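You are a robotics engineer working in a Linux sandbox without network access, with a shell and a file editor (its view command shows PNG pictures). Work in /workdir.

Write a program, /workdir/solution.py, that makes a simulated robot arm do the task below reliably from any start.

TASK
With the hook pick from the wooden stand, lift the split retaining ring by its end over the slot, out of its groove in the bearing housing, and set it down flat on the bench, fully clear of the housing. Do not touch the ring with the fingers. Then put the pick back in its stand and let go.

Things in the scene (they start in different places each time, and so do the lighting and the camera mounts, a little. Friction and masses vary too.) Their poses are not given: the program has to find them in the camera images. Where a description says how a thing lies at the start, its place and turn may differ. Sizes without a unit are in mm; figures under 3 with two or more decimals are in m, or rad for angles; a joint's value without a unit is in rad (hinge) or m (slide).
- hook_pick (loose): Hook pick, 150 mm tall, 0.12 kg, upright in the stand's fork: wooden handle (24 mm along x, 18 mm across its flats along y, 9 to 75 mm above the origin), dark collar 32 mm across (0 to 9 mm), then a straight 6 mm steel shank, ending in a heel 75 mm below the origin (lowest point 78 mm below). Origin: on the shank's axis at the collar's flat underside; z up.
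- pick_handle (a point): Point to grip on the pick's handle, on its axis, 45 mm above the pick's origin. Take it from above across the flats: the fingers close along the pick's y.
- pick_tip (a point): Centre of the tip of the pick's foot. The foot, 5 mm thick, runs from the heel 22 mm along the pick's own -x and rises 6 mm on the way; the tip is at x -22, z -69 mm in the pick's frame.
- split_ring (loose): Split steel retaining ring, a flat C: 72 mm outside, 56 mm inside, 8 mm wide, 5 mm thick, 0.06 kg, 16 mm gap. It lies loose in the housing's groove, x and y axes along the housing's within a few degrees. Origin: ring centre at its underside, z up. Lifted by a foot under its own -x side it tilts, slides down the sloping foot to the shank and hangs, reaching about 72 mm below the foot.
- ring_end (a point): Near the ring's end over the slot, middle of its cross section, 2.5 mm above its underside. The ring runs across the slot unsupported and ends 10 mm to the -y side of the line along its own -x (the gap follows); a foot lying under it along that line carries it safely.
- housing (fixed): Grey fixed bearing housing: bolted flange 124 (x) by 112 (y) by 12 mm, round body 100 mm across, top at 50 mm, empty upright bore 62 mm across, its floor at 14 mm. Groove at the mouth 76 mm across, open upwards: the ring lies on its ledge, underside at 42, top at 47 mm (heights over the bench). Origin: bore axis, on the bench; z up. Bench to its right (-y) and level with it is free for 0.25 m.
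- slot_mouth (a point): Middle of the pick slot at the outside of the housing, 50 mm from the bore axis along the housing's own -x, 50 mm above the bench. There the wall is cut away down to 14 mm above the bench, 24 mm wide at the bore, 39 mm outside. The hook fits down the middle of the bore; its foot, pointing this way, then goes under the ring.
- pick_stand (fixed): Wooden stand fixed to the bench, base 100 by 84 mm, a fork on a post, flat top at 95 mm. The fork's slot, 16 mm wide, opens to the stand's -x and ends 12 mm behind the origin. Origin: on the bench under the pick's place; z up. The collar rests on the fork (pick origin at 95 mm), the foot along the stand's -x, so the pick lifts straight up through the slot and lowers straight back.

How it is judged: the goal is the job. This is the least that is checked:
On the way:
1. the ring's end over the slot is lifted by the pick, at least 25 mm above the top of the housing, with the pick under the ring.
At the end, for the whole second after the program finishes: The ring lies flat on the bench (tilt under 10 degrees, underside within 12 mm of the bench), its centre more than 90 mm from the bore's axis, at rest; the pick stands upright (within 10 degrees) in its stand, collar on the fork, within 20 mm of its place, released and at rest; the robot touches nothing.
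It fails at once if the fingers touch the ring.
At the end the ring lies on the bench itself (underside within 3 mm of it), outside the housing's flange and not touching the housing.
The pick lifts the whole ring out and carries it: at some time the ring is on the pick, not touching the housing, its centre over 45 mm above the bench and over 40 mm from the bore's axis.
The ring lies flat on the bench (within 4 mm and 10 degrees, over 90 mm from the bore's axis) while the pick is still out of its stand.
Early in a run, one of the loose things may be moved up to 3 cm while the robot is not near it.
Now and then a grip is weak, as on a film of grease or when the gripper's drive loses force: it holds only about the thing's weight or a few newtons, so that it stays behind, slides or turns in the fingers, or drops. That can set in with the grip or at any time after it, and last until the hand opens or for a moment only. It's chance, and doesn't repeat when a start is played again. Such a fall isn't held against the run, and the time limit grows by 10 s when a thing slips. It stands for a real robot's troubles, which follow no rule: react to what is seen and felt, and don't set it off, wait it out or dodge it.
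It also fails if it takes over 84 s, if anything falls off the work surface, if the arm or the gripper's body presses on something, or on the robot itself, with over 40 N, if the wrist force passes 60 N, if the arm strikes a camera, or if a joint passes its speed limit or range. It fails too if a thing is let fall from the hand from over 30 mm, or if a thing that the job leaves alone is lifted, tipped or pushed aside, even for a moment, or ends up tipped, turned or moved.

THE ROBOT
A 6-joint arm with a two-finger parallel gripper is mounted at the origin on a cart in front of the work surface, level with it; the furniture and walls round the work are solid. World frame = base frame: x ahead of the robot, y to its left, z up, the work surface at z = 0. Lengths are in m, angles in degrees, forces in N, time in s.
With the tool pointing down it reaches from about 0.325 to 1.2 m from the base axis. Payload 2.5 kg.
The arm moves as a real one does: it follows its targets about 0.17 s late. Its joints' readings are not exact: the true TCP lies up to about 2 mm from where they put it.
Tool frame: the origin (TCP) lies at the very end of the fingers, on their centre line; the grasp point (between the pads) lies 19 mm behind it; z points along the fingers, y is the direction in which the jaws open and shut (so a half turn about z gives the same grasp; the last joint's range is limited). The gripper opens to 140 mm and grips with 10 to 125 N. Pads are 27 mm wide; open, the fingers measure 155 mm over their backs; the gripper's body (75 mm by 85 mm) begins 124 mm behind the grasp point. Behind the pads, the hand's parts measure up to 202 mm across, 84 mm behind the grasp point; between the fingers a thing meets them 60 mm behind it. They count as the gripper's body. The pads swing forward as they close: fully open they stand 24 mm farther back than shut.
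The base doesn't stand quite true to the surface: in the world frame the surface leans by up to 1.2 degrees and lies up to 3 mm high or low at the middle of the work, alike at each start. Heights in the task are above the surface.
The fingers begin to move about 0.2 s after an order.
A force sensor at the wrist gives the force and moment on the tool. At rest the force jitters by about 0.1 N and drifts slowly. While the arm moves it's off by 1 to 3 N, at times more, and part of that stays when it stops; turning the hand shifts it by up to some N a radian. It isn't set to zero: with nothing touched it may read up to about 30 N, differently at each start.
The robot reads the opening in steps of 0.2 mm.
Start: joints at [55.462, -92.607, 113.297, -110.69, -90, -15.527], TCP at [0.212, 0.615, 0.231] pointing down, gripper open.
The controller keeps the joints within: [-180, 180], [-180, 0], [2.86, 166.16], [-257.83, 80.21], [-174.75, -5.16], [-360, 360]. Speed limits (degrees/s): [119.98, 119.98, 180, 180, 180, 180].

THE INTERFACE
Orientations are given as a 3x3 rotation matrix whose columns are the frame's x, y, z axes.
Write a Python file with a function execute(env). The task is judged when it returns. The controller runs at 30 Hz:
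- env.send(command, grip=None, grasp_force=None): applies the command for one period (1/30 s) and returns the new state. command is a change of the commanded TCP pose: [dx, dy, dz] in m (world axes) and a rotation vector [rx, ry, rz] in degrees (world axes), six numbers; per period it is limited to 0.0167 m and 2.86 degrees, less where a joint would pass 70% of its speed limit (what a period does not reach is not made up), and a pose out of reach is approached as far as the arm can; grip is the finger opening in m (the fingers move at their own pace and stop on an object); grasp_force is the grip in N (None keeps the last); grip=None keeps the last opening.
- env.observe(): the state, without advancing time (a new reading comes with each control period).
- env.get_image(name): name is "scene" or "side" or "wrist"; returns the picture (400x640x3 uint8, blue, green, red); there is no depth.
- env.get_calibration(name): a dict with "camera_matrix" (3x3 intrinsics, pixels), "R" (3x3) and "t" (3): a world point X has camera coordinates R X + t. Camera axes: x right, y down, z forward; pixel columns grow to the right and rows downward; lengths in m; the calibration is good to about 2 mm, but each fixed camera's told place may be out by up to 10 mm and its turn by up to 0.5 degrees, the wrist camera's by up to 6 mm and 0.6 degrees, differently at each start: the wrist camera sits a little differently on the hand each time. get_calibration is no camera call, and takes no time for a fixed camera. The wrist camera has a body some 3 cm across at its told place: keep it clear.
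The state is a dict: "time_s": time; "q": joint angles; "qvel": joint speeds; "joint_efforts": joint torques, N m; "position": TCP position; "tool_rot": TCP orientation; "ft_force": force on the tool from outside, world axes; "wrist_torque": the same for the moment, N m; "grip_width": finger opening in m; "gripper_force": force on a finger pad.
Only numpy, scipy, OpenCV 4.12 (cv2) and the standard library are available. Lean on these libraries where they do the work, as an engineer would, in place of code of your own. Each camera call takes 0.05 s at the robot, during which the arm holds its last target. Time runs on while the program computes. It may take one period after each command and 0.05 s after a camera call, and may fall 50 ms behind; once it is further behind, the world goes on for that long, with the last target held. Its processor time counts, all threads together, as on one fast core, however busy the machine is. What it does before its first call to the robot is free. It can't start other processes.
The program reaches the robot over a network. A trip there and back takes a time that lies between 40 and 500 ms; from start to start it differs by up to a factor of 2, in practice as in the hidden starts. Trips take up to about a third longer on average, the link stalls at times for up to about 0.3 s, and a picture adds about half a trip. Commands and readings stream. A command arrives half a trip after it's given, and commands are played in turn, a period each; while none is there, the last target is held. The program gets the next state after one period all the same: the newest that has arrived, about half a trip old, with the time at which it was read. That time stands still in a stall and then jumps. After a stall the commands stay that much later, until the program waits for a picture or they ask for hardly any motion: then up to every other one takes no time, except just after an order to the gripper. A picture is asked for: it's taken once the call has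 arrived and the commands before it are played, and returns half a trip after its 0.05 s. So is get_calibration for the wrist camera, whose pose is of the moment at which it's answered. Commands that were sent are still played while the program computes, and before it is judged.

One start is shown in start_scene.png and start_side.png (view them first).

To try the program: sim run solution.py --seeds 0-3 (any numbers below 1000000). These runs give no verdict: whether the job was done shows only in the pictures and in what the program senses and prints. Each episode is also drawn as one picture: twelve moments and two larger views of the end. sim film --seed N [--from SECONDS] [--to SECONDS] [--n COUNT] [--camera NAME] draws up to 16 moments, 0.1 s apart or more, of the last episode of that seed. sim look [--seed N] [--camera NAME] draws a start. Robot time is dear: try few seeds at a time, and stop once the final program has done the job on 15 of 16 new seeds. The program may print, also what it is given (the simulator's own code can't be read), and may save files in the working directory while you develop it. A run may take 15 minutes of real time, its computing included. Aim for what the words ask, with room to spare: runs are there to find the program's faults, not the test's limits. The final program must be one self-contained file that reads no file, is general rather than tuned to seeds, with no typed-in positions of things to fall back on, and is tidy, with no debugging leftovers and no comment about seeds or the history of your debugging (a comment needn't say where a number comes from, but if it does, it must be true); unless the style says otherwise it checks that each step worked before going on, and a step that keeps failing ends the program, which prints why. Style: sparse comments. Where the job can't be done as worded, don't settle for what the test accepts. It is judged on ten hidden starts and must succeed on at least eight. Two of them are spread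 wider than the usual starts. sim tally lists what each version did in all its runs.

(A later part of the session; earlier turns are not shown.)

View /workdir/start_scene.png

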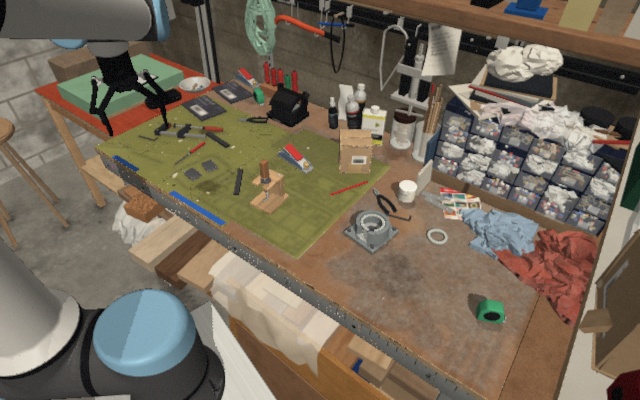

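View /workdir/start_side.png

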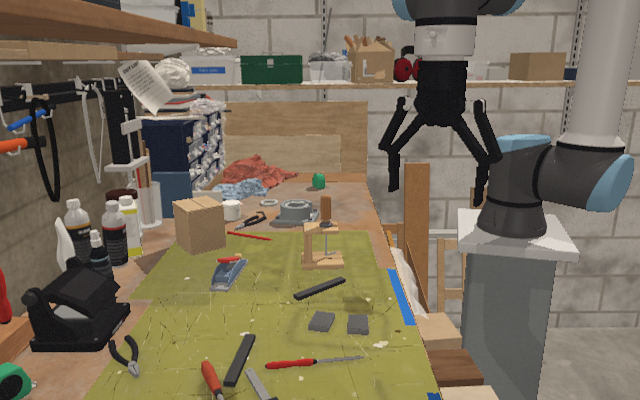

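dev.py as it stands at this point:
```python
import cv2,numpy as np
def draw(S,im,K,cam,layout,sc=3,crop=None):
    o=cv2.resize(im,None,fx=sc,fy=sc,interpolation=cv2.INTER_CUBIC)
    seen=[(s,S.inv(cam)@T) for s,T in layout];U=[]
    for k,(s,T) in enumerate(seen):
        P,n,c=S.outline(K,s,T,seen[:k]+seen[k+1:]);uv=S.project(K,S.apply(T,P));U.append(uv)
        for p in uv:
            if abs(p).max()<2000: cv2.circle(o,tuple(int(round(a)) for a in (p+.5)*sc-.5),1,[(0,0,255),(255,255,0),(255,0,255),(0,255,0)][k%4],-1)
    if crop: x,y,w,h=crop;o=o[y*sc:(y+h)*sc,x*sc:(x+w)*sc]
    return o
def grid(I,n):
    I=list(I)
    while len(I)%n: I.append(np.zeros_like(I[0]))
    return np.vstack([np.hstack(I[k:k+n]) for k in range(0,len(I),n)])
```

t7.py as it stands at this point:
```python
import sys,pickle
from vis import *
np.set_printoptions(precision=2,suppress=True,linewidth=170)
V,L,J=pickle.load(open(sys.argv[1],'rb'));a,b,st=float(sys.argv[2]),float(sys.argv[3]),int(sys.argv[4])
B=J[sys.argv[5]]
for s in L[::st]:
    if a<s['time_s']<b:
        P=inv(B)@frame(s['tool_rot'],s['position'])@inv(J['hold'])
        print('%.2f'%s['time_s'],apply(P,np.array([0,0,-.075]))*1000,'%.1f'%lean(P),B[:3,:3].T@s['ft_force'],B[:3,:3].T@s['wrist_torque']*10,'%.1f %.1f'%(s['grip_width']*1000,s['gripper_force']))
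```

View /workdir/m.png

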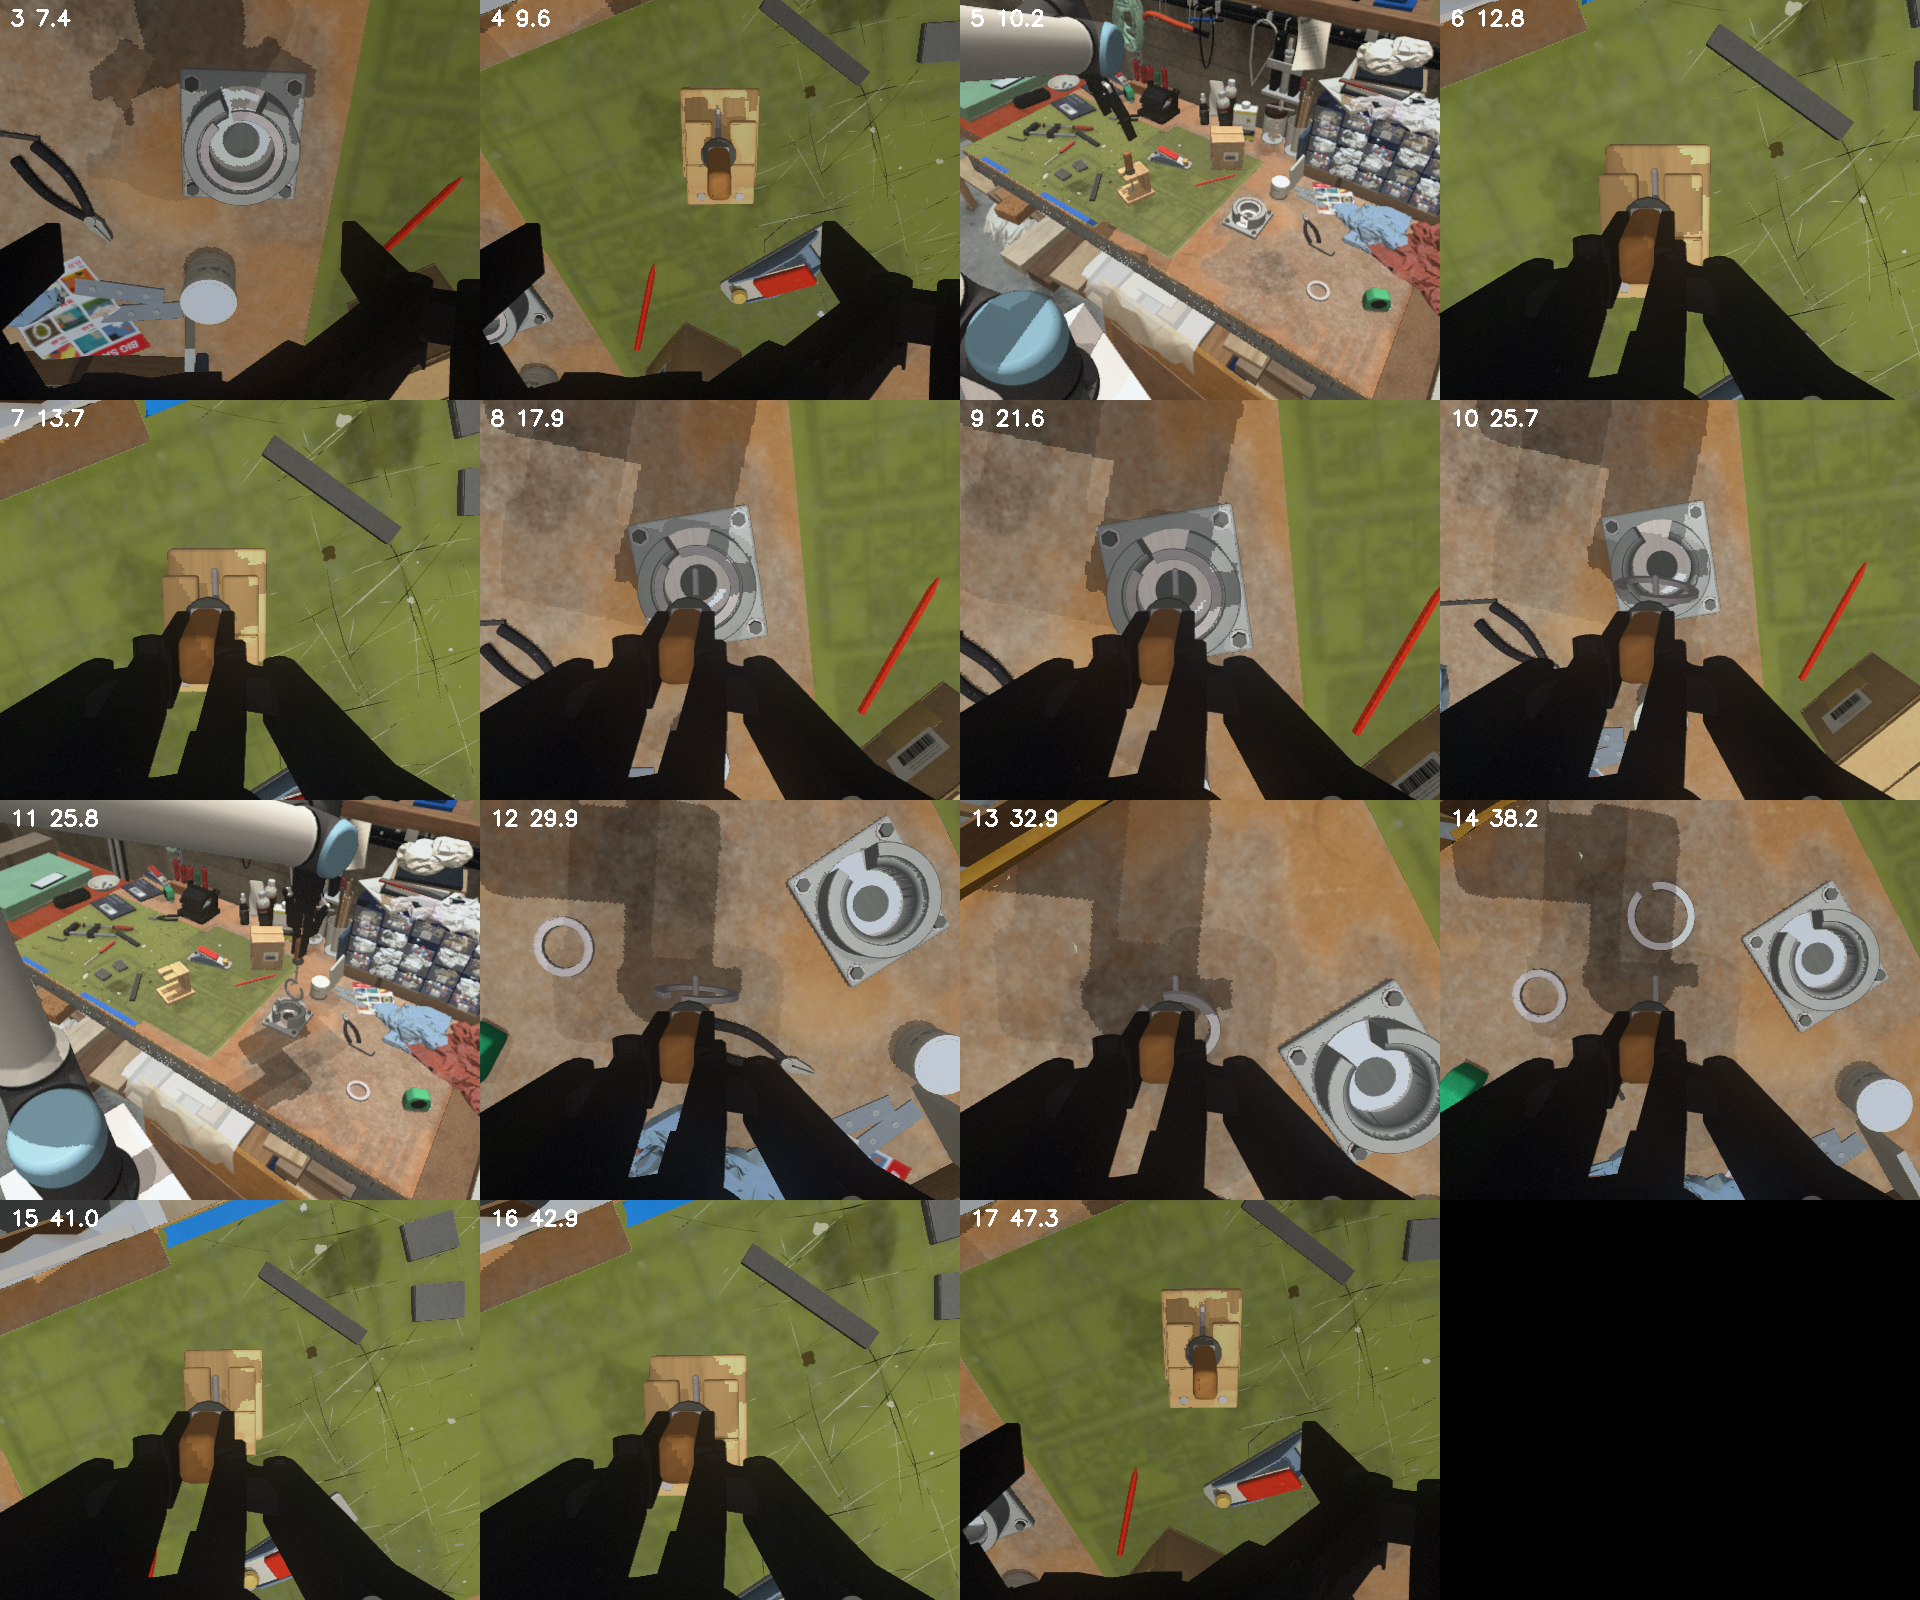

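```bash
cd /workdir; python3 -c "
import cv2,numpy as np,pickle
from dev import *
I=[]
for f,ks in ((5,(6,7)),(6,(6,7,9,10,12,16))):
  V,L,_=pickle.load(open(f'd/r{f}.pkl','rb'))
  for k in ks:
    a=cv2.resize(V[k]['im'][160:310,240:320],None,fx=3,fy=6,interpolation=cv2.INTER_CUBIC)
    a[::60,::4]=255;I.append(a)
cv2.imwrite('m.png',grid(I,8))"; python3 t7.py d/r5.pkl 11.6 13.6 2 stand;python3 t7.py d/r6.pkl 19 25.5 4 housing;python3 t7.py d/r6.pkl 43.3 45.3 3 stand
```

View /workdir/m.png

```text
11.65 [ 0.68  0.33 19.43] 0.5 [ 2.93 -0.43 -0.04] [ 0.34 -0.15 -0.01] 55.0 0.0
11.72 [ 0.73  0.34 19.25] 0.5 [ 2.79 -0.15 -0.  ] [ 0.26 -0.11  0.01] 55.0 0.0
11.78 [ 0.72  0.37 19.15] 0.5 [ 2.64 -0.37  0.04] [ 0.29 -0.21 -0.02] 55.0 0.0
11.84 [ 0.74  0.37 19.1 ] 0.5 [ 2.8  -0.21 -0.06] [ 0.31 -0.24  0.03] 55.0 0.0
11.92 [ 0.75  0.38 19.11] 0.5 [ 2.9  -0.3   0.06] [ 0.25 -0.08 -0.11] 54.0 0.0
11.98 [ 0.74  0.37 19.09] 0.5 [ 2.94 -0.22 -0.05] [ 0.38 -0.17 -0.05] 38.9 0.0
12.05 [ 0.77  0.38 19.09] 0.5 [ 2.76 -0.37 -0.01] [ 0.3  -0.13 -0.06] 22.2 0.0
12.11 [ 0.84  0.4  19.15] 0.5 [ 2.73 -0.27  0.99] [ 0.52  0.43 -0.05] 17.4 32.0
12.18 [ 0.82  0.4  19.14] 0.5 [ 2.69 -0.33  0.91] [ 0.56  0.23 -0.04] 17.4 32.0
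12.24 [ 0.85  0.37 19.15] 0.5 [ 2.78 -0.32  0.91] [0.43 0.16 0.07] 17.4 32.0
12.47 [ 0.83  0.39 19.15] 0.5 [ 2.78 -0.53  0.92] [0.09 0.17 0.03] 17.4 32.1
12.53 [ 0.84  0.39 19.16] 0.5 [ 2.72 -0.36  0.88] [ 0.06  0.14 -0.08] 17.4 32.1
12.60 [ 0.84  0.41 19.18] 0.5 [ 3.04 -0.22  0.08] [ 0.71 -0.83 -0.08] 17.4 32.0
12.67 [ 0.52  0.34 19.35] 0.5 [ 2.82 -0.16 -1.61] [ 0.38 -0.21 -0.  ] 17.4 31.8
12.73 [ 0.27  0.26 20.64] 0.5 [ 3.1   0.05 -2.05] [ 0.48 -0.35  0.03] 17.4 31.8
12.79 [-0.02  0.2  23.06] 0.5 [ 3.   -0.21 -1.63] [ 0.39 -0.24 -0.07] 17.4 31.8
12.87 [-0.37  0.2  27.34] 0.6 [ 2.77 -0.3  -1.63] [ 0.36 -0.27 -0.01] 17.4 31.8
12.93 [-0.69  0.13 31.4 ] 0.6 [ 3.41  0.34 -1.24] [ 0.23 -0.45  0.02] 17.4 31.8
12.99 [-0.84  0.14 34.41] 0.6 [ 3.14 -0.16 -0.69] [ 0.22 -0.34 -0.  ] 17.4 31.8
13.07 [-1.02  0.12 36.77] 0.6 [ 2.88 -0.33 -0.86] [ 0.25 -0.38 -0.08] 17.4 31.8
13.13 [-1.22  0.08 37.71] 0.7 [ 2.85 -0.38 -0.88] [ 0.19 -0.33 -0.  ] 17.4 31.8
13.20 [-1.33  0.06 38.13] 0.7 [ 2.77 -0.27 -1.21] [ 0.2  -0.33 -0.02] 17.4 31.8
19.02 [ 9.71 -0.94 27.57] 1.6 [-6.71  1.67 -3.75] [0.53 2.01 0.52] 17.4 23.9
19.15 [ 9.63 -0.88 22.65] 1.6 [-6.65  1.51 -4.03] [0.52 1.95 0.53] 17.4 23.9
19.28 [ 9.67 -0.91 20.89] 1.6 [-6.94  1.53 -3.9 ] [0.5  2.04 0.55] 17.4 23.9
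19.41 [ 9.74 -0.92 20.5 ] 1.6 [-6.9   1.56 -3.74] [0.6  1.87 0.46] 17.4 23.9
19.55 [ 9.74 -0.92 20.42] 1.6 [-6.87  1.65 -3.74] [0.5  1.97 0.48] 17.4 23.9
19.68 [ 9.77 -0.91 20.05] 1.6 [-6.86  1.45 -3.43] [0.5  2.   0.49] 17.4 23.9
19.82 [ 9.77 -0.93 19.18] 1.6 [-6.96  1.83 -3.64] [0.52 2.12 0.51] 17.4 23.9
19.94 [ 9.72 -0.91 18.19] 1.6 [-6.78  1.64 -3.68] [0.54 1.93 0.6 ] 17.4 23.9
20.08 [ 9.72 -0.88 17.04] 1.6 [-6.81  1.51 -3.79] [0.49 2.05 0.53] 17.4 23.9
20.20 [ 9.71 -0.87 16.08] 1.6 [-6.75  1.55 -3.5 ] [0.51 1.87 0.53] 17.4 23.9
20.34 [ 9.7  -0.84 14.98] 1.6 [-7.04  1.51 -3.49] [0.48 2.01 0.52] 17.4 23.9
20.48 [ 9.97 -0.94 14.07] 1.7 [-6.85  1.54  0.03] [1.2  1.93 0.53] 17.4 24.5
20.62 [10.06 -0.97 13.14] 1.7 [-6.73  1.56 -0.38] [1.04 1.89 0.54] 17.6 24.0
20.75 [ 9.73 -0.84 13.34] 1.6 [-6.93  1.58 -3.85] [0.56 2.04 0.5 ] 17.6 23.6
20.88 [ 9.73 -0.81 14.23] 1.6 [-6.87  1.55 -3.56] [0.44 1.86 0.5 ] 17.6 23.6
21.02 [ 9.56 -0.79 15.56] 1.6 [-7.14  1.61 -4.1 ] [0.59 2.05 0.58] 17.6 23.6
21.15 [ 9.66 -0.85 20.01] 1.6 [-7.09  1.66 -3.17] [0.63 1.99 0.53] 17.6 23.6
21.27 [ 9.85 -0.91 23.24] 1.7 [-6.92  1.86 -3.41] [0.5  2.05 0.66] 17.6 23.6
21.57 [ 9.72 -0.91 24.37] 1.6 [-6.97  1.56 -3.79] [0.54 1.93 0.57] 17.6 23.6
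21.72 [ 9.75 -0.94 24.43] 1.6 [-6.89  1.74 -3.83] [0.54 2.04 0.64] 17.6 23.6
21.85 [ 9.57 -0.95 24.37] 1.6 [-6.92  1.76 -3.77] [0.43 1.68 0.64] 17.6 23.6
21.97 [ 8.31 -0.76 24.31] 1.6 [-6.78  1.43 -3.35] [0.45 1.6  0.52] 17.6 23.6
22.12 [ 3.52 -0.01 23.88] 1.6 [-6.87  1.81 -3.87] [0.53 1.64 0.55] 17.6 23.6
22.25 [-2.5   0.99 23.33] 1.6 [-6.33  2.06 -4.22] [0.62 1.98 0.6 ] 17.6 23.6
22.38 [-8.71  2.03 22.99] 1.6 [-5.86  1.09 -4.05] [0.6  2.3  0.54] 17.6 23.6
22.52 [-13.51   2.81  24.21] 1.6 [-6.75  1.79 -4.33] [0.54 2.54 0.52] 17.6 23.6
22.65 [-15.42   3.1   28.25] 1.6 [-6.97  1.82 -3.91] [0.55 2.31 0.47] 17.6 23.6
22.78 [-15.71   3.17  33.77] 1.6 [-7.49  1.93 -3.8 ] [0.52 2.2  0.48] 17.6 23.6
22.92 [-15.41   3.13  39.66] 1.6 [-6.9   1.31 -4.35] [0.44 2.1  0.46] 17.6 23.6
23.05 [-14.92   3.03  45.55] 1.6 [-6.92  1.73 -3.82] [0.54 2.11 0.65] 17.6 23.6
23.18 [-14.26   2.92  51.27] 1.6 [-6.86  2.   -4.53] [0.53 2.2  0.48] 17.6 23.6
23.32 [-13.16   2.75  57.04] 1.6 [-6.72  1.45 -4.33] [0.53 2.11 0.6 ] 17.6 23.6
23.45 [-11.65   2.52  62.81] 1.6 [-6.75  1.62 -4.19] [0.53 1.81 0.52] 17.6 23.4
23.58 [-9.95  2.23 68.53] 1.6 [-6.83  1.57 -4.5 ] [0.49 1.94 0.5 ] 17.6 23.1
23.72 [-7.86  1.91 74.07] 1.6 [-6.81  1.36 -3.96] [0.42 1.92 0.5 ] 17.6 22.8
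23.84 [-5.24  1.49 79.02] 1.6 [-6.51  1.57 -3.91] [0.58 1.91 0.48] 17.6 23.3
23.98 [-1.88  0.95 84.35] 1.6 [-7.1   1.42 -4.43] [0.54 1.8  0.62] 17.4 23.3
24.12 [ 1.68  0.39 89.14] 1.6 [-6.57  1.54 -4.21] [0.41 1.88 0.55] 17.4 23.3
24.25 [ 5.7  -0.29 93.5 ] 1.6 [-6.76  1.61 -5.03] [0.61 2.64 0.52] 17.4 30.9
24.38 [ 9.68 -0.89 97.74] 1.6 [-7.08  1.71 -4.57] [0.71 2.78 0.5 ] 17.4 30.9
24.52 [ 12.82  -1.4  102.54] 1.6 [-6.61  1.75 -5.1 ] [0.27 0.34 0.5 ] 17.4 30.9
24.65 [ 14.98  -1.72 108.01] 1.6 [-6.41  2.03 -4.93] [0.48 1.36 0.53] 17.4 30.9
24.77 [ 15.95  -1.85 112.99] 1.6 [-6.22  1.26 -4.2 ] [0.72 2.68 0.54] 17.4 30.9
24.92 [ 16.48  -1.96 119.68] 1.6 [-6.44  1.33 -4.85] [ 0.06 -0.09  0.5 ] 17.4 30.9
25.05 [ 16.59  -1.94 125.65] 1.6 [-6.73  0.99 -5.35] [0.44 1.57 0.62] 17.4 30.9
25.18 [ 16.62  -2.01 131.36] 1.6 [-6.81  1.81 -4.53] [0.59 2.43 0.48] 17.4 30.9
25.32 [ 16.67  -2.02 135.26] 1.6 [-6.99  1.62 -4.61] [0.41 2.03 0.49] 17.4 30.9
25.44 [ 16.68  -2.02 136.65] 1.6 [-6.87  1.6  -4.56] [0.38 1.66 0.46] 17.4 30.9
43.32 [ 0.05  0.03 31.08] 0.0 [-7.17 -1.72 -3.71] [-0.17  1.43  0.35] 17.4 31.1
43.42 [-0.09 -0.06 26.75] 0.0 [-7.42 -1.67 -3.77] [-0.23  1.45  0.29] 17.4 31.1
43.52 [-0.16 -0.16 24.05] 0.0 [-6.96 -1.46 -4.1 ] [-0.11  1.42  0.34] 17.4 31.1
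43.62 [-0.16 -0.15 23.23] 0.0 [-7.09 -1.26 -3.68] [-0.17  1.4   0.26] 17.4 31.1
43.73 [-0.06 -0.11 23.04] 0.0 [-7.02 -1.19 -3.79] [-0.13  1.43  0.3 ] 17.4 31.1
43.83 [-0.09 -0.05 22.96] 0.0 [-6.94 -1.31 -3.73] [-0.19  1.52  0.33] 17.4 31.1
43.92 [-0.07 -0.08 22.82] 0.0 [-7.07 -1.2  -3.54] [-0.26  1.47  0.35] 17.4 31.1
44.02 [-0.08 -0.04 22.21] 0.0 [-6.88 -1.32 -3.64] [-0.19  1.45  0.41] 17.4 31.1
44.12 [-0.07 -0.06 21.32] 0.0 [-6.83 -1.38 -3.78] [-0.25  1.42  0.34] 17.4 31.1
44.23 [-0.06 -0.05 20.36] 0.0 [-7.11 -1.53 -4.07] [-0.27  1.43  0.47] 17.4 31.1
44.33 [-0.07 -0.04 19.38] 0.0 [-7.34 -1.29 -3.97] [-0.22  1.46  0.36] 17.4 31.1
44.42 [-0.11 -0.02 18.39] 0.0 [-7.12 -1.22 -3.88] [-0.1   1.47  0.33] 17.4 31.1
44.52 [-0.11 -0.03 17.38] 0.0 [-7.03 -1.4  -3.69] [-0.24  1.46  0.32] 17.4 31.1
44.62 [-0.1  -0.01 16.39] 0.0 [-6.94 -1.33 -3.75] [-0.14  1.44  0.31] 17.4 31.1
44.72 [-0.15 -0.02 15.53] 0.0 [-7.11 -1.31 -3.98] [-0.13  1.46  0.24] 17.4 31.1
44.83 [-0.11 -0.01 15.12] 0.0 [-7.01 -1.17 -3.9 ] [-0.13  1.42  0.28] 17.4 31.1
44.92 [-0.04  0.06 15.05] 0.0 [-7.1  -1.24 -2.5 ] [-0.18  1.55  0.31] 35.5 0.0
45.02 [-0.02  0.08 15.04] 0.0 [-7.07 -1.21 -2.64] [-0.32  1.7   0.3 ] 54.7 0.0
45.12 [-0.02  0.05 15.01] 0.0 [-7.14 -1.24 -2.7 ] [-0.2   1.61  0.31] 55.0 0.0
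45.22 [-0.04  0.07 15.  ] 0.0 [-7.   -1.36 -2.75] [-0.15  1.65  0.35] 55.0 0.0
```

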